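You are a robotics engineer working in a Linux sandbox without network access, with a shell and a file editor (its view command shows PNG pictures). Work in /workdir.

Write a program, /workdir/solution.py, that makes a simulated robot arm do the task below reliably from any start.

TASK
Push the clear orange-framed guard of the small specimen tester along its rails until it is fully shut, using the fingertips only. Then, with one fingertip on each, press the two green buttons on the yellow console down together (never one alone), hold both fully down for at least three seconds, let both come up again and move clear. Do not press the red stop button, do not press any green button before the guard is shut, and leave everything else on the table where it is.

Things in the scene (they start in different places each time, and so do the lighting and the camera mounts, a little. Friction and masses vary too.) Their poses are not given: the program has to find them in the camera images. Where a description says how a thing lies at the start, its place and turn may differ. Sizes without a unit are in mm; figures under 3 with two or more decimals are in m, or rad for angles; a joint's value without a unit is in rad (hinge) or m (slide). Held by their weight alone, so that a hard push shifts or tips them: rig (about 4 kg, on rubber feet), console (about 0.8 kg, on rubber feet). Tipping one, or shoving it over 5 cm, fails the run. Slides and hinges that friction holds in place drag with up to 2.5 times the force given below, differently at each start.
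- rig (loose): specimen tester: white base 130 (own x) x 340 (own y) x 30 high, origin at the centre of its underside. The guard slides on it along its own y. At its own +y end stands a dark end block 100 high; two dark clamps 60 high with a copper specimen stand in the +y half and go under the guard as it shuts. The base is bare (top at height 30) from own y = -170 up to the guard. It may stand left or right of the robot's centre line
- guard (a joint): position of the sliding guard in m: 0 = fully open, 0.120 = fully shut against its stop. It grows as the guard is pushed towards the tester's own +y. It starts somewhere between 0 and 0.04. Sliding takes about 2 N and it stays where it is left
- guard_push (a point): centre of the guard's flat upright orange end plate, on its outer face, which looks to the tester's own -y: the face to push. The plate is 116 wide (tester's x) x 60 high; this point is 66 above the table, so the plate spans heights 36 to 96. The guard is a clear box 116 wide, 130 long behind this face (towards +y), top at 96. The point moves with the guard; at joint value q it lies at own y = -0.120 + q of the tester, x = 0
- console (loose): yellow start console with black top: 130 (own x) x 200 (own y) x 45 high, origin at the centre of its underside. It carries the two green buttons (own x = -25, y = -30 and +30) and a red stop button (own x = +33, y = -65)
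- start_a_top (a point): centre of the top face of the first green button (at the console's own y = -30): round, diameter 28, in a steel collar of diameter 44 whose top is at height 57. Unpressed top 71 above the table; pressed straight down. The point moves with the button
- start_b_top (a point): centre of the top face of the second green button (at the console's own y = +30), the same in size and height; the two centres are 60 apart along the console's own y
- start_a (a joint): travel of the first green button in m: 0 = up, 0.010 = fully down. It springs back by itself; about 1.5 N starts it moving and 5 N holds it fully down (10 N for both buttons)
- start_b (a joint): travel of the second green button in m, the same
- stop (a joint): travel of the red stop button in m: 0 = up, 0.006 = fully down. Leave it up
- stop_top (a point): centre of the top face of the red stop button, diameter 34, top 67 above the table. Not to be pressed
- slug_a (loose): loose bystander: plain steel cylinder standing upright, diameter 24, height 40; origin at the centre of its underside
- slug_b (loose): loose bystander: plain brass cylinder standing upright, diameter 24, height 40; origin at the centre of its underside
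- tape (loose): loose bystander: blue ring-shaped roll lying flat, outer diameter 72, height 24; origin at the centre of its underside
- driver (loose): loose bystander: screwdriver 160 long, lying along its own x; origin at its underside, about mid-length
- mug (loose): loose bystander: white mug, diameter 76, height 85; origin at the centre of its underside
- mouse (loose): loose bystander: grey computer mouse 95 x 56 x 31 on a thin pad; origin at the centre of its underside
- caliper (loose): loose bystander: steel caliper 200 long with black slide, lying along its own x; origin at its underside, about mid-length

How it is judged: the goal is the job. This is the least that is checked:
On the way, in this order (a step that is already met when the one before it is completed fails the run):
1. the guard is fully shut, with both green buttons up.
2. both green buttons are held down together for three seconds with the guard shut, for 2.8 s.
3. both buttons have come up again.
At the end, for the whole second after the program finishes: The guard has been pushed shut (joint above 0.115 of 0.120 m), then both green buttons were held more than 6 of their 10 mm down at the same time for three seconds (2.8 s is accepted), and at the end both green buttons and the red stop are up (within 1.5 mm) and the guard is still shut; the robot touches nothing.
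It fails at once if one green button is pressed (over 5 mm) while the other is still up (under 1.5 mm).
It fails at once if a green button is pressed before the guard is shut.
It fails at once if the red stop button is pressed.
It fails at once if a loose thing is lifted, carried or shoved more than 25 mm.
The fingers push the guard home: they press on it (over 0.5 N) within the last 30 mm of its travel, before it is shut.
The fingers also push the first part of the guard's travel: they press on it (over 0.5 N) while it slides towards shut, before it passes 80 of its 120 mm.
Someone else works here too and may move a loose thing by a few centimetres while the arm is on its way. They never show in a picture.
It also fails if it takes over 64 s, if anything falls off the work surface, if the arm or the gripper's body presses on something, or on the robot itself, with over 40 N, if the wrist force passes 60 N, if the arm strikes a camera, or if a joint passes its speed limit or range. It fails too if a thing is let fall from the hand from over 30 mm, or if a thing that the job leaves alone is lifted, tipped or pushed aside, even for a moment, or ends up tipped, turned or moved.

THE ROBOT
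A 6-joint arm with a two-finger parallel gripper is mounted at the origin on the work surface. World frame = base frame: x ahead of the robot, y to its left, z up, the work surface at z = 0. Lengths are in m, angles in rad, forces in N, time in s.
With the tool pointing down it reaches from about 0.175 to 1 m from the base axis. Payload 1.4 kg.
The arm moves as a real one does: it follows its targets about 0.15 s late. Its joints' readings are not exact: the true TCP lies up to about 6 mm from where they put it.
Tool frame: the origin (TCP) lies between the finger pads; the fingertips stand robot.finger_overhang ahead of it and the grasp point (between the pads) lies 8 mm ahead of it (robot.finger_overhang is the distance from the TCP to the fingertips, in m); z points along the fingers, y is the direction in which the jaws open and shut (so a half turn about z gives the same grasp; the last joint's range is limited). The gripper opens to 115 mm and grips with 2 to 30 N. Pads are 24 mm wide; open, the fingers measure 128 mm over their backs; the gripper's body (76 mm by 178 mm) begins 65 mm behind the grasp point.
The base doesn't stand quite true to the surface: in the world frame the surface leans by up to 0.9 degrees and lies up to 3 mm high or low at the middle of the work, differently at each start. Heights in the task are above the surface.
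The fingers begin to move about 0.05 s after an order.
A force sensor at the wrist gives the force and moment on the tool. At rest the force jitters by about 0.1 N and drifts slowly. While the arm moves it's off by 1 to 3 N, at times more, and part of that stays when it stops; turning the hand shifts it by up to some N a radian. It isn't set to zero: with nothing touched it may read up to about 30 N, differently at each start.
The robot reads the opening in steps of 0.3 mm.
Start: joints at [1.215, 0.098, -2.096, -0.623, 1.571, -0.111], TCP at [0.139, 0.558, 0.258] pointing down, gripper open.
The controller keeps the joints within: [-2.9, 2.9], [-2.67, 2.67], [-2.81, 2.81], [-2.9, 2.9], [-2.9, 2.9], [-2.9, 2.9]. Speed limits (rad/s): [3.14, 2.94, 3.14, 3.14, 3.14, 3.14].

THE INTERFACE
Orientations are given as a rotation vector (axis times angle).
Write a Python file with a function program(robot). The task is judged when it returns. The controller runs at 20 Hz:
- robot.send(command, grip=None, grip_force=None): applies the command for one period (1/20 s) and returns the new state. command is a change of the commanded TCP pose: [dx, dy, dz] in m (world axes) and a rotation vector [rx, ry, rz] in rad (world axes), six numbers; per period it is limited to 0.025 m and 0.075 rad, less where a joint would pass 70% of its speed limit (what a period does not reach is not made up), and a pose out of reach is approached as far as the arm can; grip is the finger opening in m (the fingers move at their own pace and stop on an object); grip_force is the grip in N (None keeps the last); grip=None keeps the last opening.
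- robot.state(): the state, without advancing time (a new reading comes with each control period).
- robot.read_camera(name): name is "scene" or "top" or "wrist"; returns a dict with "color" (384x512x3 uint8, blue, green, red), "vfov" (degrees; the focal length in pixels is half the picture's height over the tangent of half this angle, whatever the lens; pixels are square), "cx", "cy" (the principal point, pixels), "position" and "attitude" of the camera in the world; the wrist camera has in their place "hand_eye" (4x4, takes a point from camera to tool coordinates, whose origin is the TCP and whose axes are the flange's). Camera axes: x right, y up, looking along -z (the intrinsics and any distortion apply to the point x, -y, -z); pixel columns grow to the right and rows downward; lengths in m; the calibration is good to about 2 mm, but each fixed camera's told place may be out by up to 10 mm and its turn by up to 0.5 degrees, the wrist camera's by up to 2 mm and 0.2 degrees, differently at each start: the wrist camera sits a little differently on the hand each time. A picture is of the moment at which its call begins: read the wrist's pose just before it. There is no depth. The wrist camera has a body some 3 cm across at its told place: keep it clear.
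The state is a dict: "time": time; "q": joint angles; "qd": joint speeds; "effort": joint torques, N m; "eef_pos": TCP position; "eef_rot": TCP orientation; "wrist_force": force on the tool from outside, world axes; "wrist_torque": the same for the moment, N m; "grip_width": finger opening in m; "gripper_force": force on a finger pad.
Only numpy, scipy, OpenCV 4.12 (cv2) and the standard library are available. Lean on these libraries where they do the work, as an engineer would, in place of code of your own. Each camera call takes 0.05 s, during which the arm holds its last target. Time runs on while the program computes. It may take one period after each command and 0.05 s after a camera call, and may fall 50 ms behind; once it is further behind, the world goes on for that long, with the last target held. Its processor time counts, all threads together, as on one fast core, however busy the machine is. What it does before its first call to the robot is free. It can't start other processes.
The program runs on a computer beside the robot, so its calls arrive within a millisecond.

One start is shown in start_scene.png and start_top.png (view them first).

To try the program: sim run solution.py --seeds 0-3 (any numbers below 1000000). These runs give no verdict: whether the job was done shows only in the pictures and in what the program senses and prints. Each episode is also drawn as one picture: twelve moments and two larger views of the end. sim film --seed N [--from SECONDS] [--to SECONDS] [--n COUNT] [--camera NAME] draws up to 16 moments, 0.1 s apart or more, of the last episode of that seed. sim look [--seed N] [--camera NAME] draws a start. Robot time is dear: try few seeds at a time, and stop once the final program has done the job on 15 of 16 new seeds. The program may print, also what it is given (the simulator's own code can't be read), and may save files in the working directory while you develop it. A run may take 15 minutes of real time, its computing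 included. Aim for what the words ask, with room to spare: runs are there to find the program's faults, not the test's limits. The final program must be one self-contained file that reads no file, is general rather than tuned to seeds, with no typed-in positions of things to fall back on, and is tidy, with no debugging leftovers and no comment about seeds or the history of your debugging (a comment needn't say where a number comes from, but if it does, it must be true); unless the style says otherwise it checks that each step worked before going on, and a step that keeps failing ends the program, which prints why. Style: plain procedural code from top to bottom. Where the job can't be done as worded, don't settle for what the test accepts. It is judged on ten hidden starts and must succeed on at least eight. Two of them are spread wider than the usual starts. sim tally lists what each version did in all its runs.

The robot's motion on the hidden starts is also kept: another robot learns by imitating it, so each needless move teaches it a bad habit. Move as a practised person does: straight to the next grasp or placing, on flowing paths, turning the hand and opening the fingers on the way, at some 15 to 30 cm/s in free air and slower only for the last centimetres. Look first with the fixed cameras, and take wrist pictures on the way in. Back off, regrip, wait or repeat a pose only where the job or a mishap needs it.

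```bash
cd /workdir; ls -la; sim --help; which sim; nproc; python3 -V
```

View /workdir/start_scene.png

View /workdir/start_top.png

```text
total 508
drwxr-xr-x  3 agent agent   4096 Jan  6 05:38 .
drwxr-xr-x 23 root  root    4096 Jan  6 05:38 ..
drwxr-xr-x  2 agent agent   4096 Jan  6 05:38 pics
-rw-r--r--  1 agent agent 266830 Jan  1  1970 start_scene.png
-rw-r--r--  1 agent agent 235486 Jan  1  1970 start_top.png
usage: sim [-h] {run,look,film,tally} ...

positional arguments:
  {run,look,film,tally}

options:
  -h, --help            show this help message and exit
/bin/sim
4
Python 3.13.15
```

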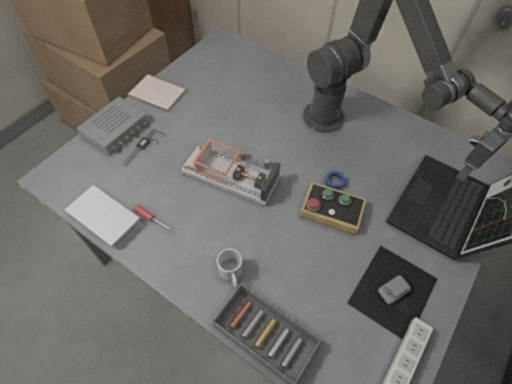

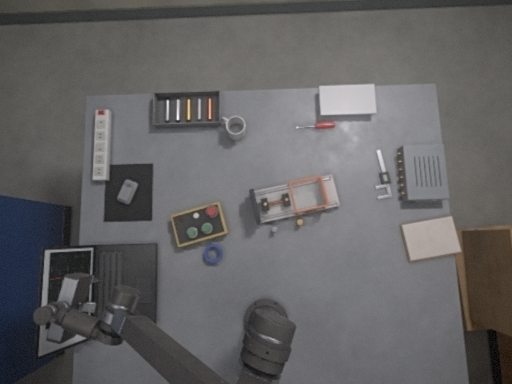

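```bash
cd /workdir; for c in run look film tally; do sim $c -h; done; ls pics; python3 -c "import cv2,scipy,numpy;print(cv2.__version__,scipy.__version__,numpy.__version__)"; python3 -c "import matplotlib"
```

```bash
cd /workdir; python3 -c "
import cv2
a=cv2.imread('start_top.png');print(a.shape)
cv2.imwrite('/tmp/a.png',cv2.resize(a[150:290,150:360],None,fx=6,fy=6,interpolation=cv2.INTER_CUBIC))
a=cv2.imread('start_scene.png')
cv2.imwrite('/tmp/b.png',cv2.resize(a[120:260,170:380],None,fx=6,fy=6,interpolation=cv2.INTER_CUBIC))
"
```

View /tmp/a.png

View /tmp/b.png

```text
usage: sim run [-h] [--seeds SEEDS] [--film] program

positional arguments:
  program

options:
  -h, --help     show this help message and exit
  --seeds SEEDS
  --film
usage: sim look [-h] [--seed SEED] [--camera CAMERA]

options:
  -h, --help       show this help message and exit
  --seed SEED
  --camera CAMERA
usage: sim film [-h] [--seed SEED] [--from START] [--to STOP] [--n N]
                [--camera CAMERA]

options:
  -h, --help       show this help message and exit
  --seed SEED
  --from START
  --to STOP
  --n N
  --camera CAMERA
usage: sim tally [-h] [program]

positional arguments:
  program

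options:
  -h, --help  show this help message and exit
4.12.0 1.16.1 2.3.5
Traceback (most recent call last):
  File "<string>", line 1, in <module>
    import matplotlib
ModuleNotFoundError: No module named 'matplotlib'
```

```text
(384, 512, 3)
```

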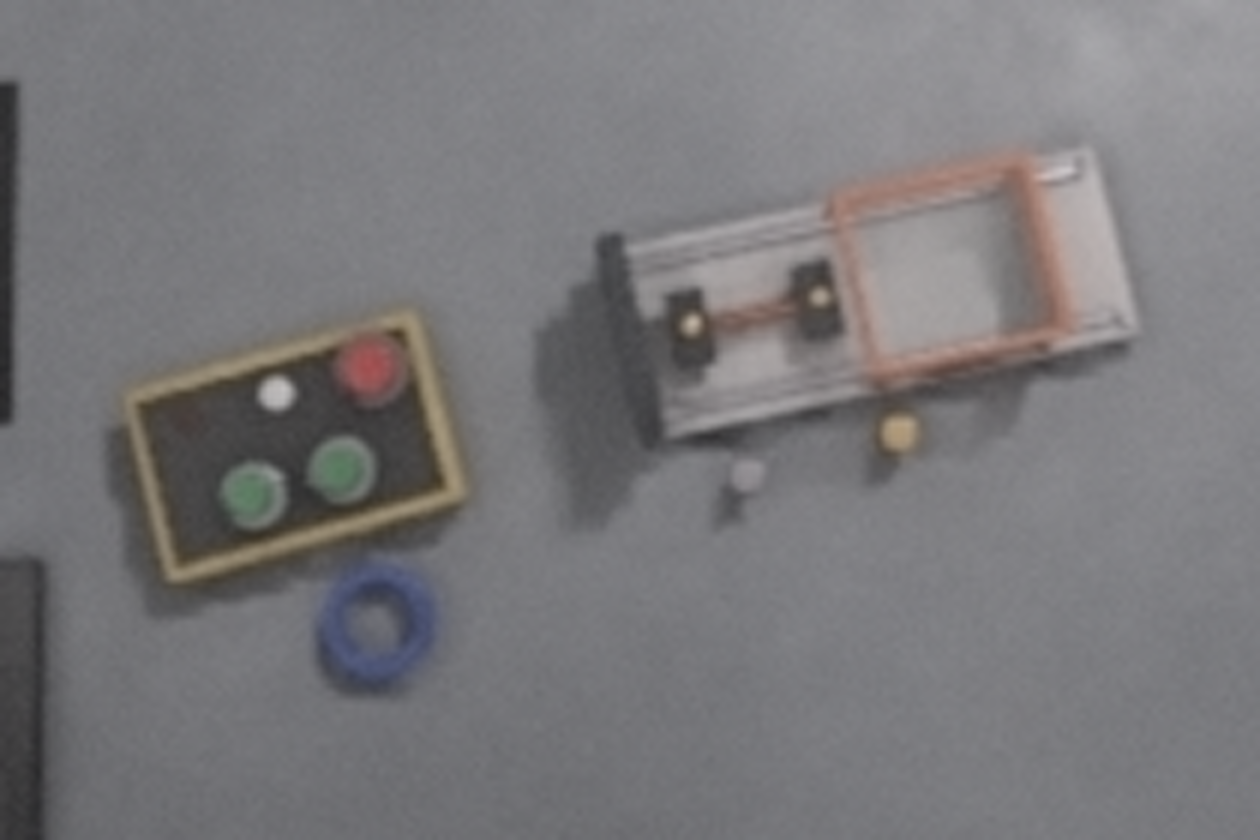

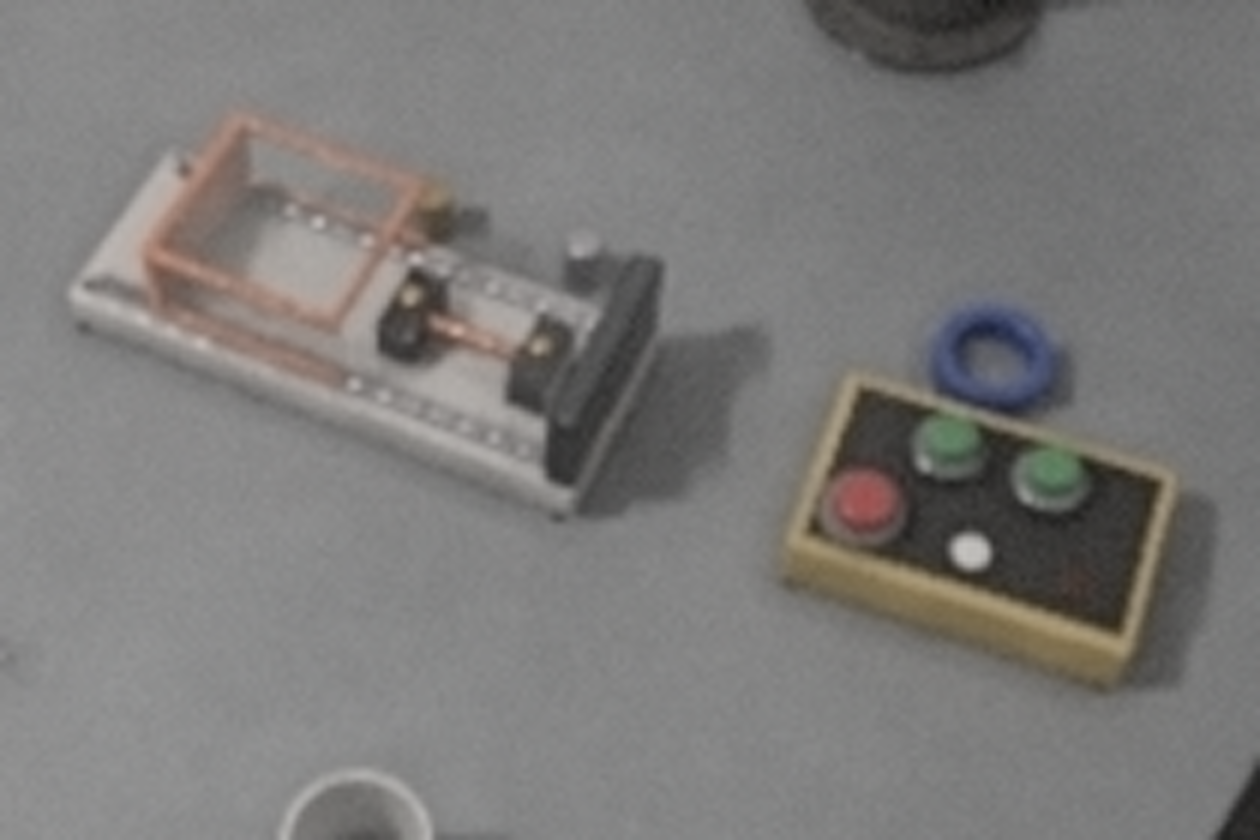

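```bash
cd /workdir; mkdir -p data; cat > probe.py <<'E'
import pickle, numpy as np, time, os
def program(robot):
    print([a for a in dir(robot) if not a.startswith('_')], robot.finger_overhang)
    s=robot.state(); print(s)
    d={n:robot.read_camera(n) for n in ('top','scene','wrist')}
    for n in d: print(n,{k:v for k,v in d[n].items() if k!='color'})
    d['state']=s
    pickle.dump(d,open('data/p_%d.pkl'%(time.time()*1000),'wb'))
E
sim run probe.py --seeds 0; for s in 1 2; do sim look --seed $s --camera top; done; ls pics data
```

```text
seed 0: ran (1.45 s)
  peaks (forces smoothed over 0.04 s; joint_speed as a share of its limit): {'wrist_N': 0.02, 'joint_speed': 0.0}
  printed:
    ['Unreachable', 'finger_overhang', 'read_camera', 'send', 'state'] 0.019
    {'time': 0.0, 'q': array([ 1.214592  ,  0.09859006, -2.09712807, -0.62241894,  1.57080231,
           -0.11142246]), 'qd': array([ 1.47005295e-03, -8.76482840e-04, -3.09467546e-03, -1.04345200e-03,
           -2.43807116e-03,  7.77047836e-06]), 'effort': array([ 5.14865059e-03, -1.78591377e+01,  1.39853601e+01, -2.28368171e+00,
           -7.92880851e-03,  8.15477823e-03]), 'eef_pos': array([0.13910832, 0.55717373, 0.25630955]), 'eef_rot': array([ 2.47499904,  1.93281288, -0.00335197]), 'wrist_force': array([  3.99617631,   7.7493185 , -12.98448842]), 'wrist_torque': array([ 0.20749555, -0.24798669, -0.08280864]), 'gripper_force': 0.0, 'grip_width': 0.114948}
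    top {'vfov': 61.29321311328494, 'cx': 250.86740491824662, 'cy': 191.26490364669326, 'position': array([0.30875944, 0.00743756, 1.31150323]), 'attitude': array([ 0.14012404, -0.1301942 , -1.57730931])}
    scene {'vfov': 54.13279903967742, 'cx': 256.17857562734713, 'cy': 193.07178254035463, 'position': array([1.07401343, 0.39400899, 1.15889158]), 'attitude': array([0.3366381 , 0.58814303, 2.1019652 ])}
    wrist {'vfov': 56.701219540140286, 'cx': 259.50511474100733, 'cy': 186.48997771289052, 'hand_eye': array([[-3.15161853e-04,  9.55254661e-01,  2.95784437e-01,
             8.00573880e-02],
           [ 9.99999547e-01,  5.66682084e-04, -7.64624379e-04,
             3.64568714e-03],
           [-8.98026744e-04,  2.95784062e-01, -9.55254407e-01,
            -1.31462401e-01],
           [ 0.00000000e+00,  0.00000000e+00,  0.00000000e+00,
             1.00000000e+00]])}
1 run
picture: /workdir/pics/look_1.png
picture: /workdir/pics/look_2.png
data:
p_1799213969947.pkl

pics:
look_1.png
look_2.png
```

```bash
cd /workdir; for s in $(seq 3 24); do sim look --seed $s --camera top >/dev/null; done; python3 -c "
import cv2,numpy as np
ims=[cv2.imread('pics/look_%d.png'%s) for s in range(1,25)]
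print(ims[0].shape)
for k in range(2):
  cv2.imwrite('/tmp/m%d.png'%k,np.vstack([np.hstack(ims[k*12+r*4:k*12+r*4+4]) for r in range(3)]))
import pickle,glob
d=pickle.load(open(glob.glob('data/p_*')[0],'rb'))
cv2.imwrite('/tmp/a.png',np.hstack([d[n]['color'] for n in ('top','scene','wrist')]))
"
```

View /tmp/m0.png

View /tmp/m1.png

View /tmp/a.png

```text
(384, 512, 3)
```

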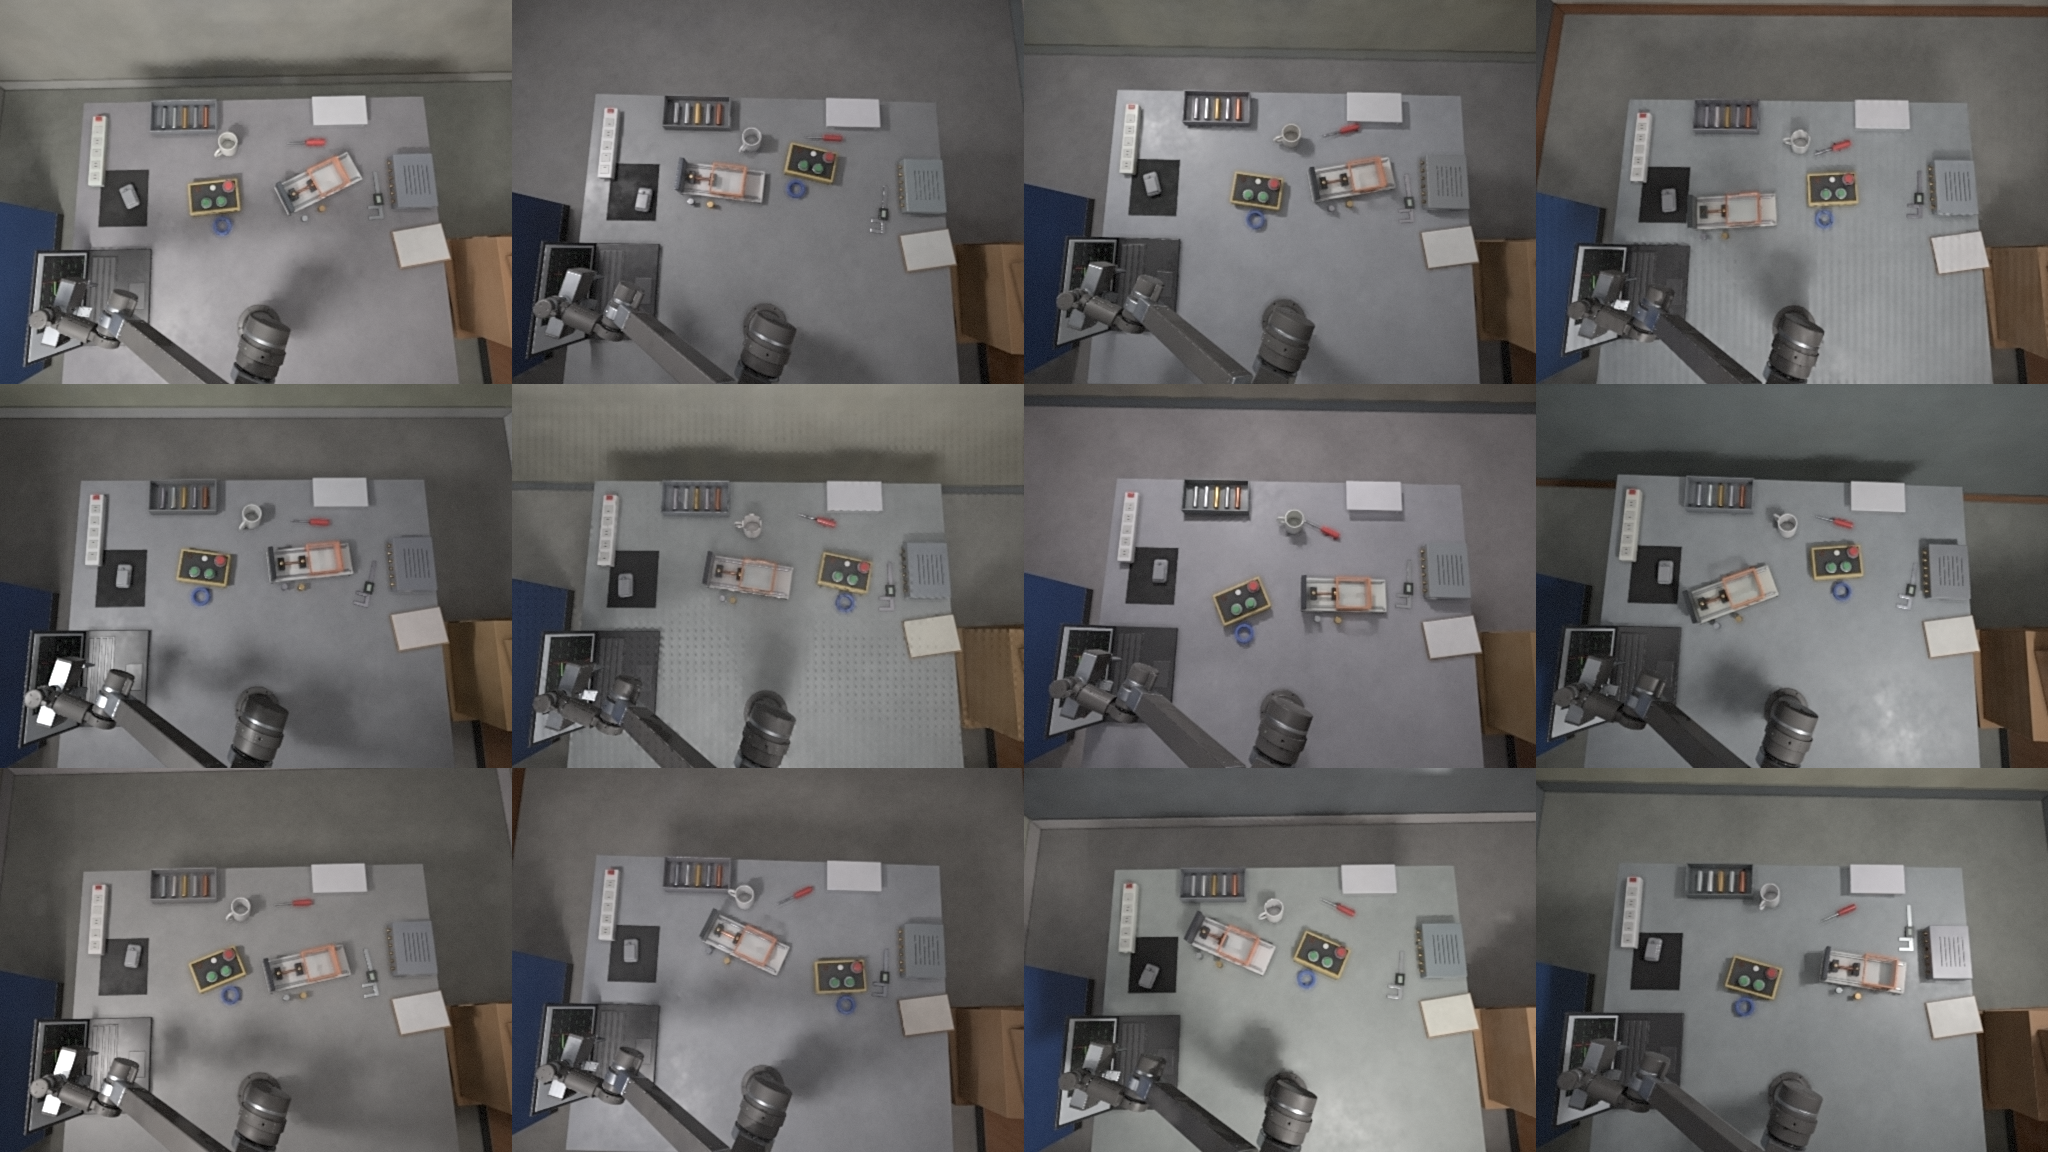

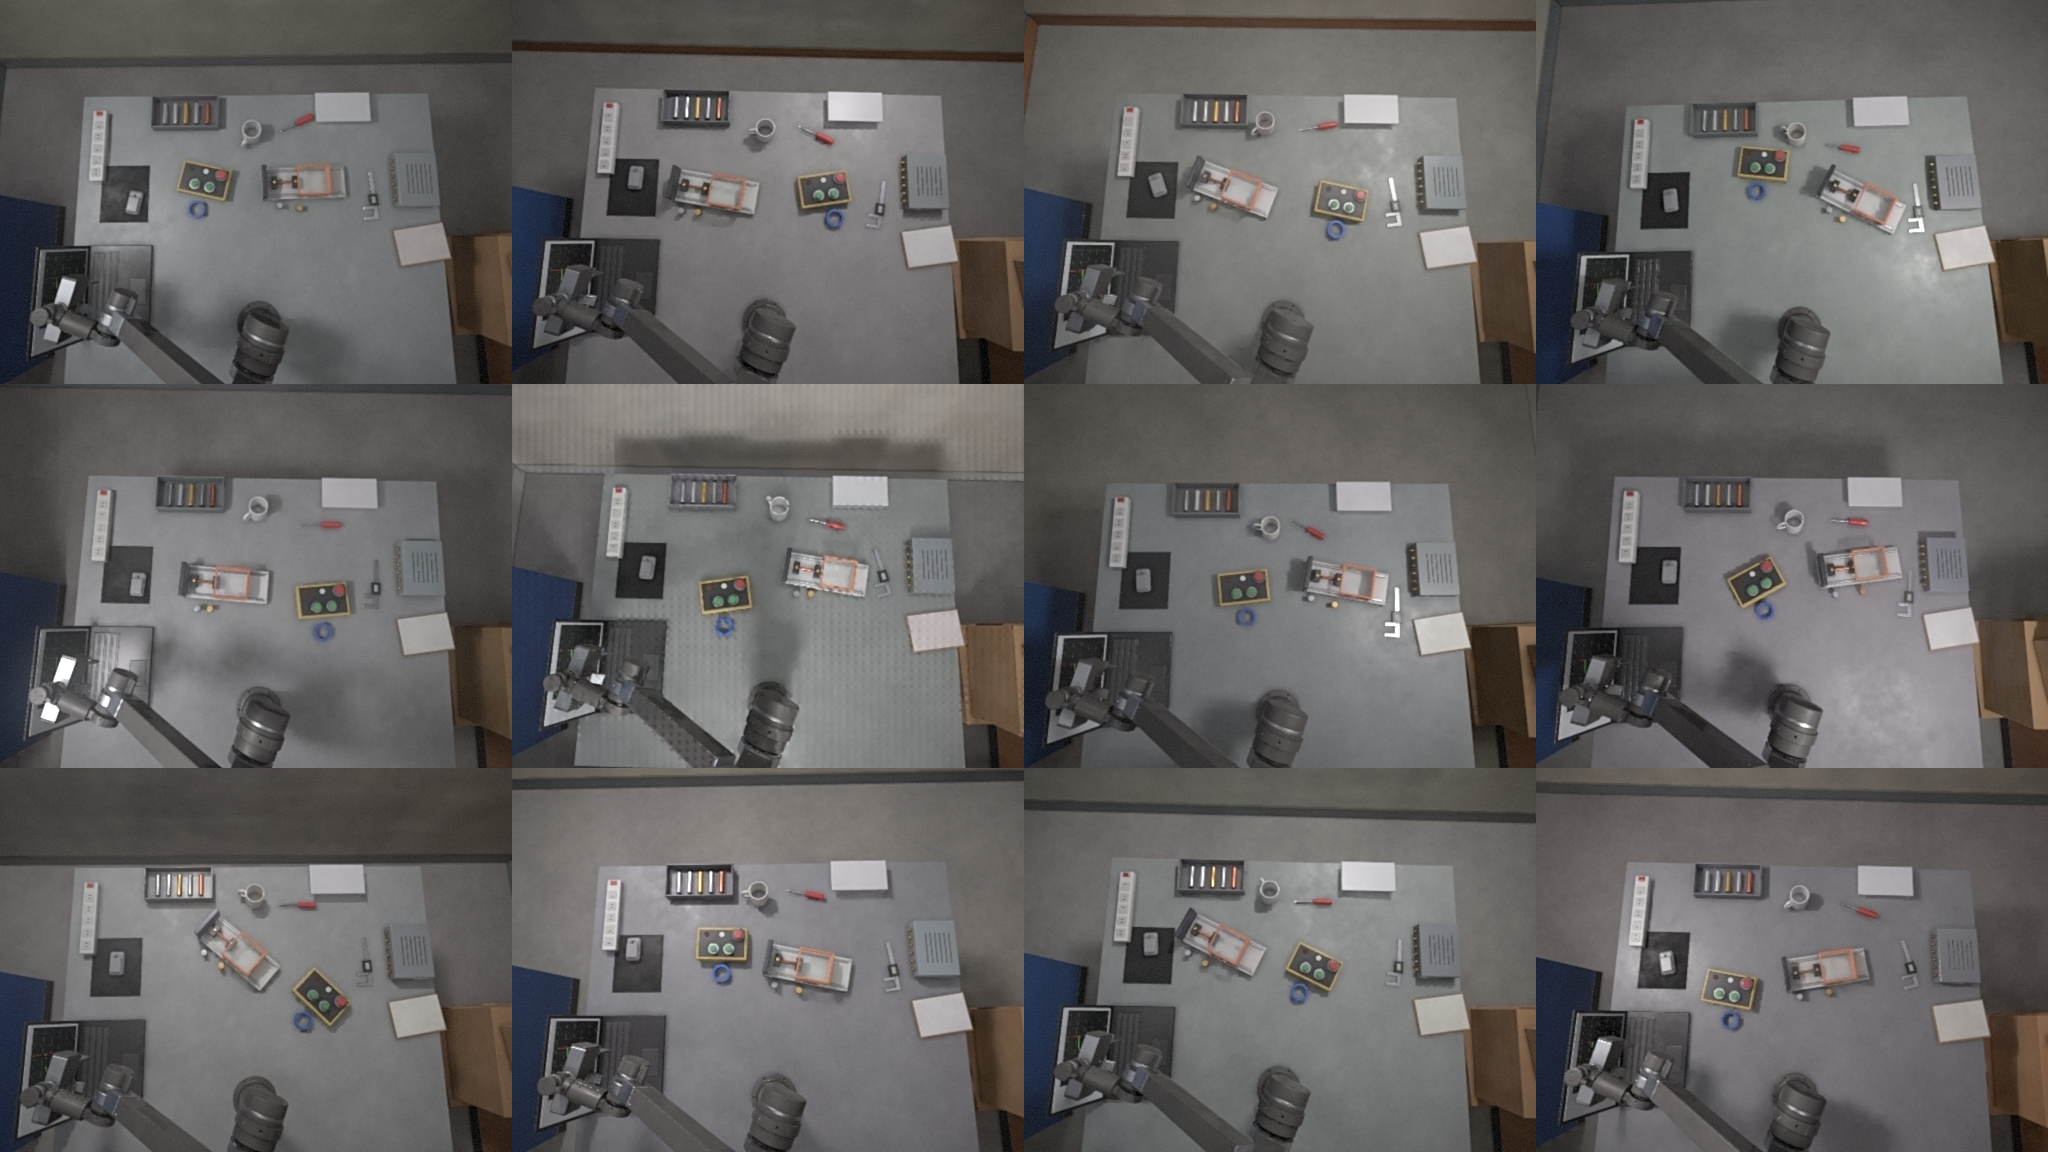

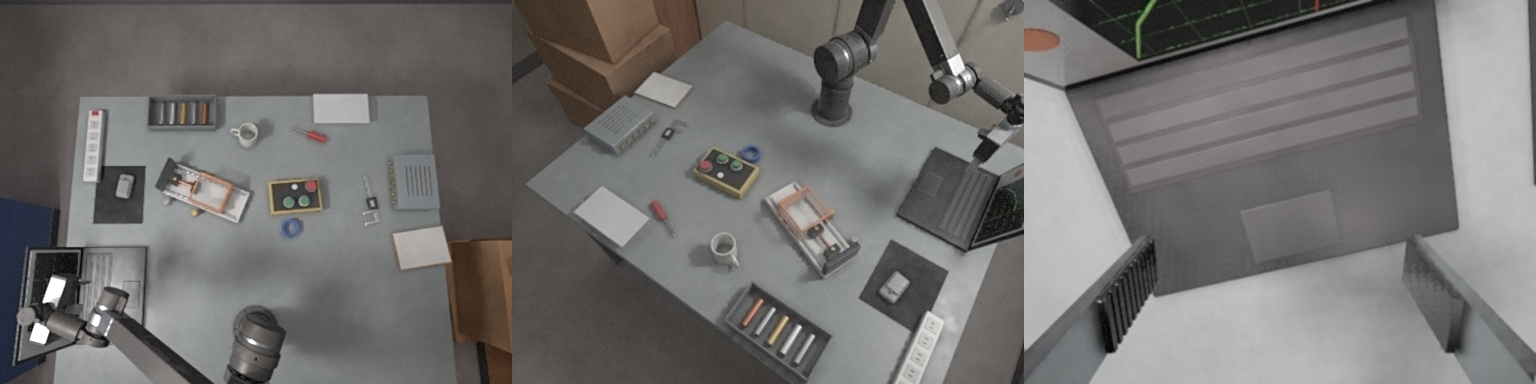

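```bash
cd /workdir; cat > /tmp/t.py <<'E'
import cv2,numpy as np,pickle,glob
from scipy.spatial.transform import Rotation as Rot
d=pickle.load(open(glob.glob('data/p_*')[0],'rb'))
c=d['top']
def proj(c,P):
    R=Rot.from_rotvec(c['attitude']).as_matrix(); q=(P-c['position'])@R
    f=192/np.tan(np.radians(c['vfov'])/2)
    return np.stack([c['cx']+f*q[...,0]/-q[...,2],c['cy']-f*q[...,1]/-q[...,2]],-1)
X,Y=np.meshgrid(np.arange(.75,.15,-.002),np.arange(.55,-.55,-.002),indexing='ij')
uv=proj(c,np.stack([X,Y,X*0+.096],-1)).astype('f4')
rows=[]
for s in (1,6,13,15,18,21):
    im=cv2.remap(cv2.imread('pics/look_%d.png'%s),uv,None,cv2.INTER_CUBIC)
    b,g,r=cv2.split(im.astype('f4'))
    o=np.minimum(r-g,(g-b)*3+10)/(r+g+b+30)*3
    gr=(g-np.maximum(r,b))/(r+g+b+30)*3
    f=lambda a:cv2.cvtColor(np.clip(a*600,0,255).astype('u1'),cv2.COLOR_GRAY2BGR)
    rows.append(np.hstack([im,f(o),f(gr)]))
cv2.imwrite('/tmp/a.png',np.vstack(rows))
E
python3 /tmp/t.py
```

View /tmp/a.png

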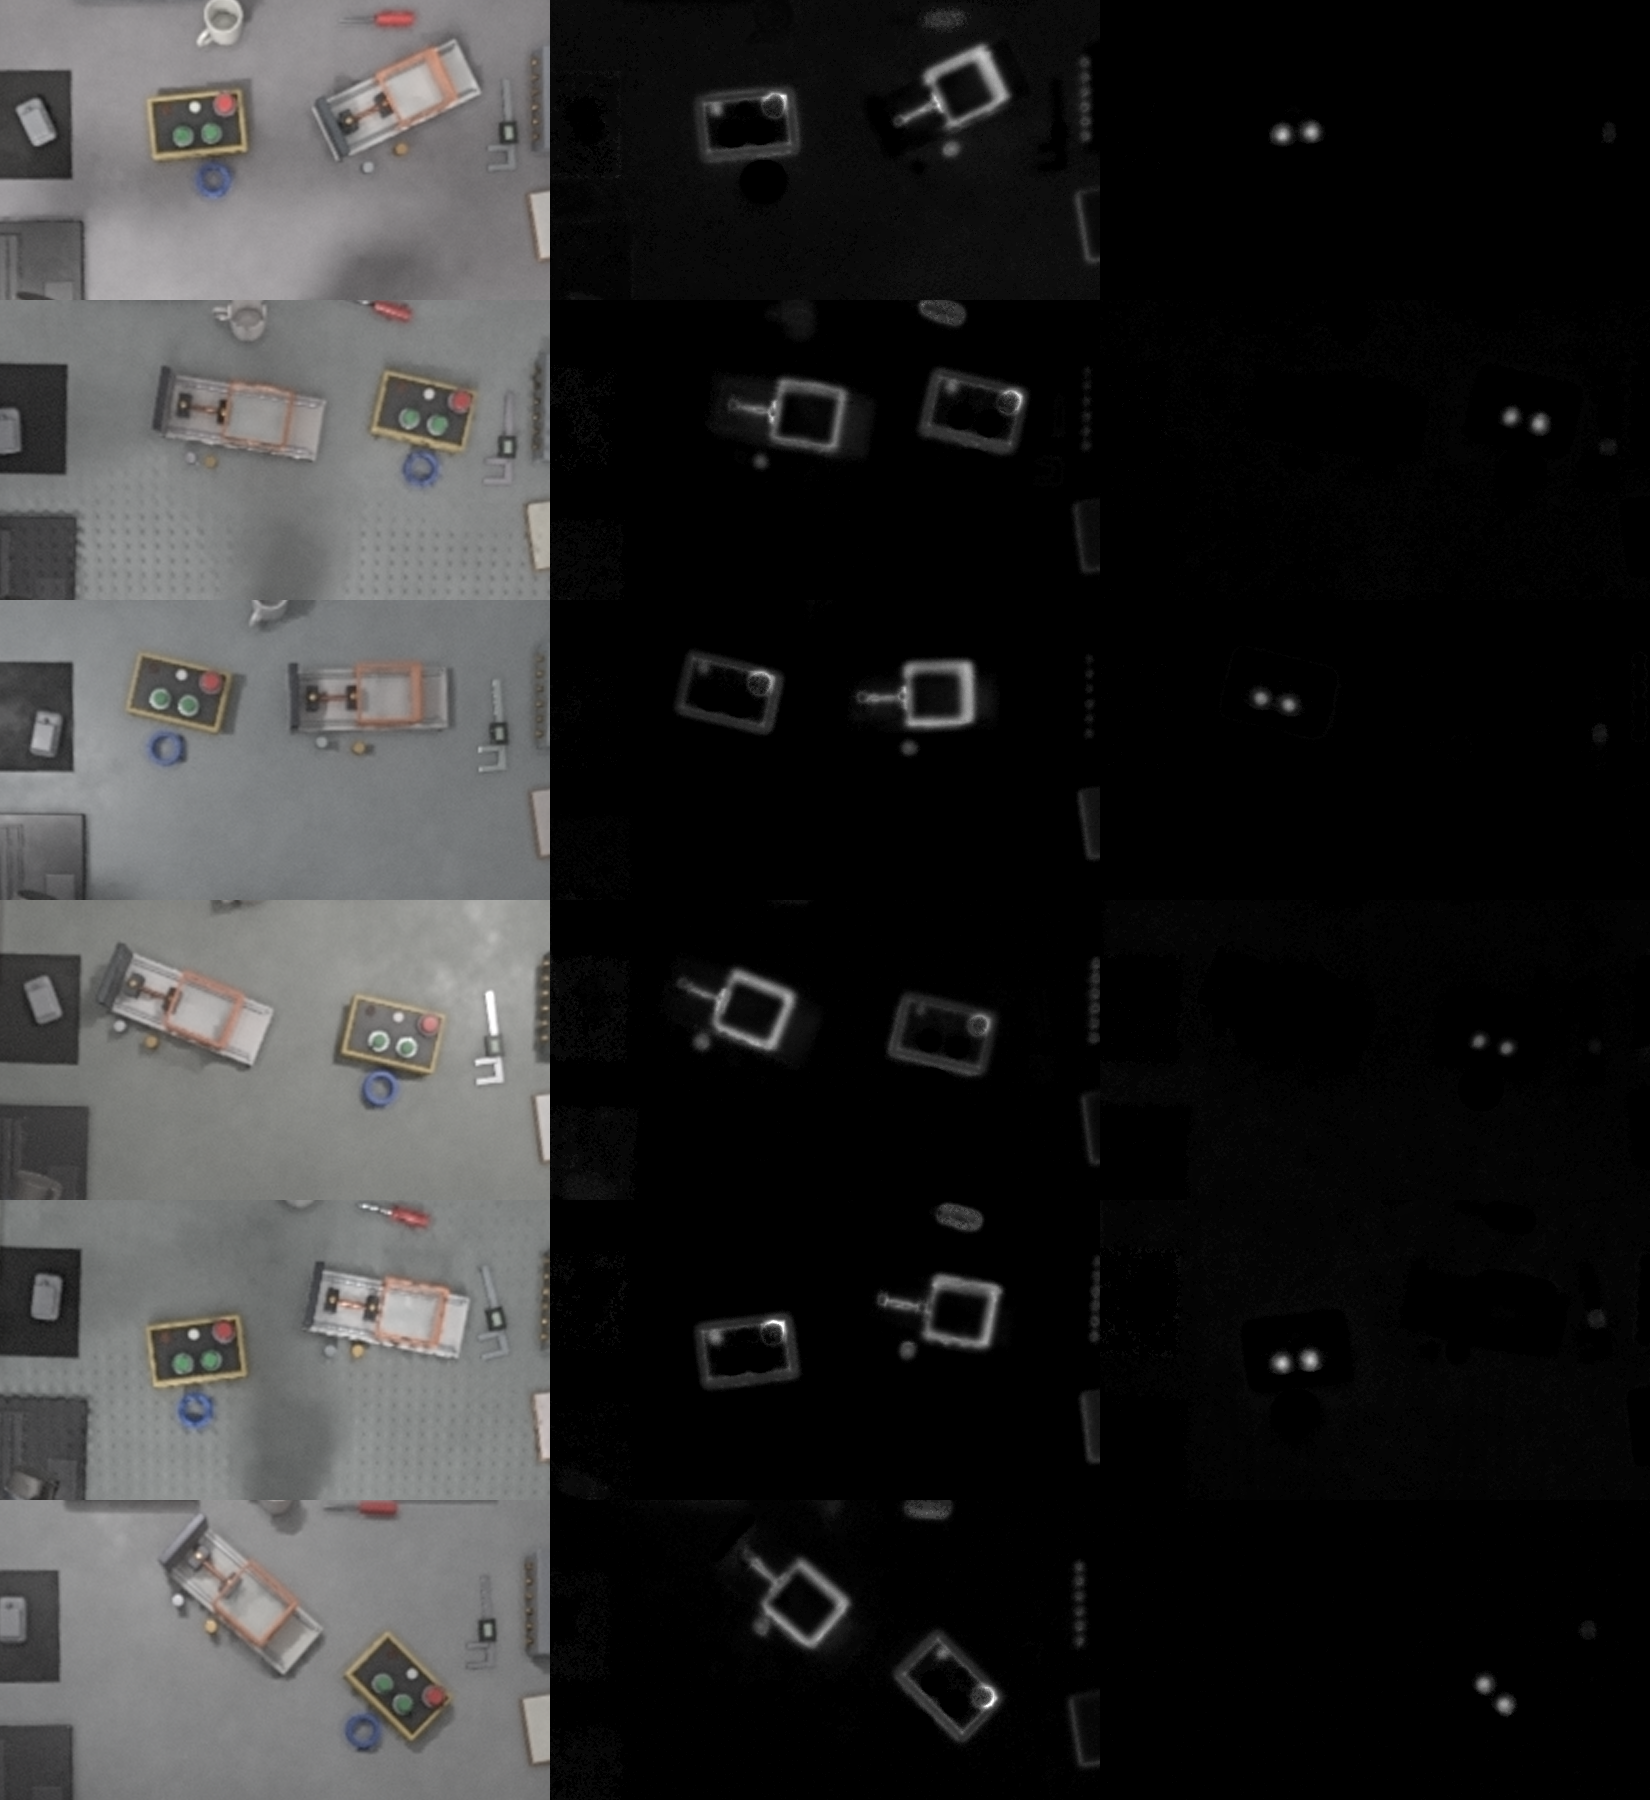

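```bash
cd /workdir; cat > /tmp/t2.py <<'E'
exec(open('/tmp/t.py').read().split('X,Y=')[0])
X,Y=np.meshgrid(np.arange(.65,.25,-.001),np.arange(.45,-.35,-.001),indexing='ij')
out=[]
for n in ('top','scene'):
    c=d[n]
    uv=proj(c,np.stack([X,Y,X*0+.096],-1)).astype('f4')
    out.append(cv2.remap(c['color'],uv,None,cv2.INTER_CUBIC))
cv2.imwrite('/tmp/a.png',np.vstack(out))
E
python3 /tmp/t2.py
```

View /tmp/a.png

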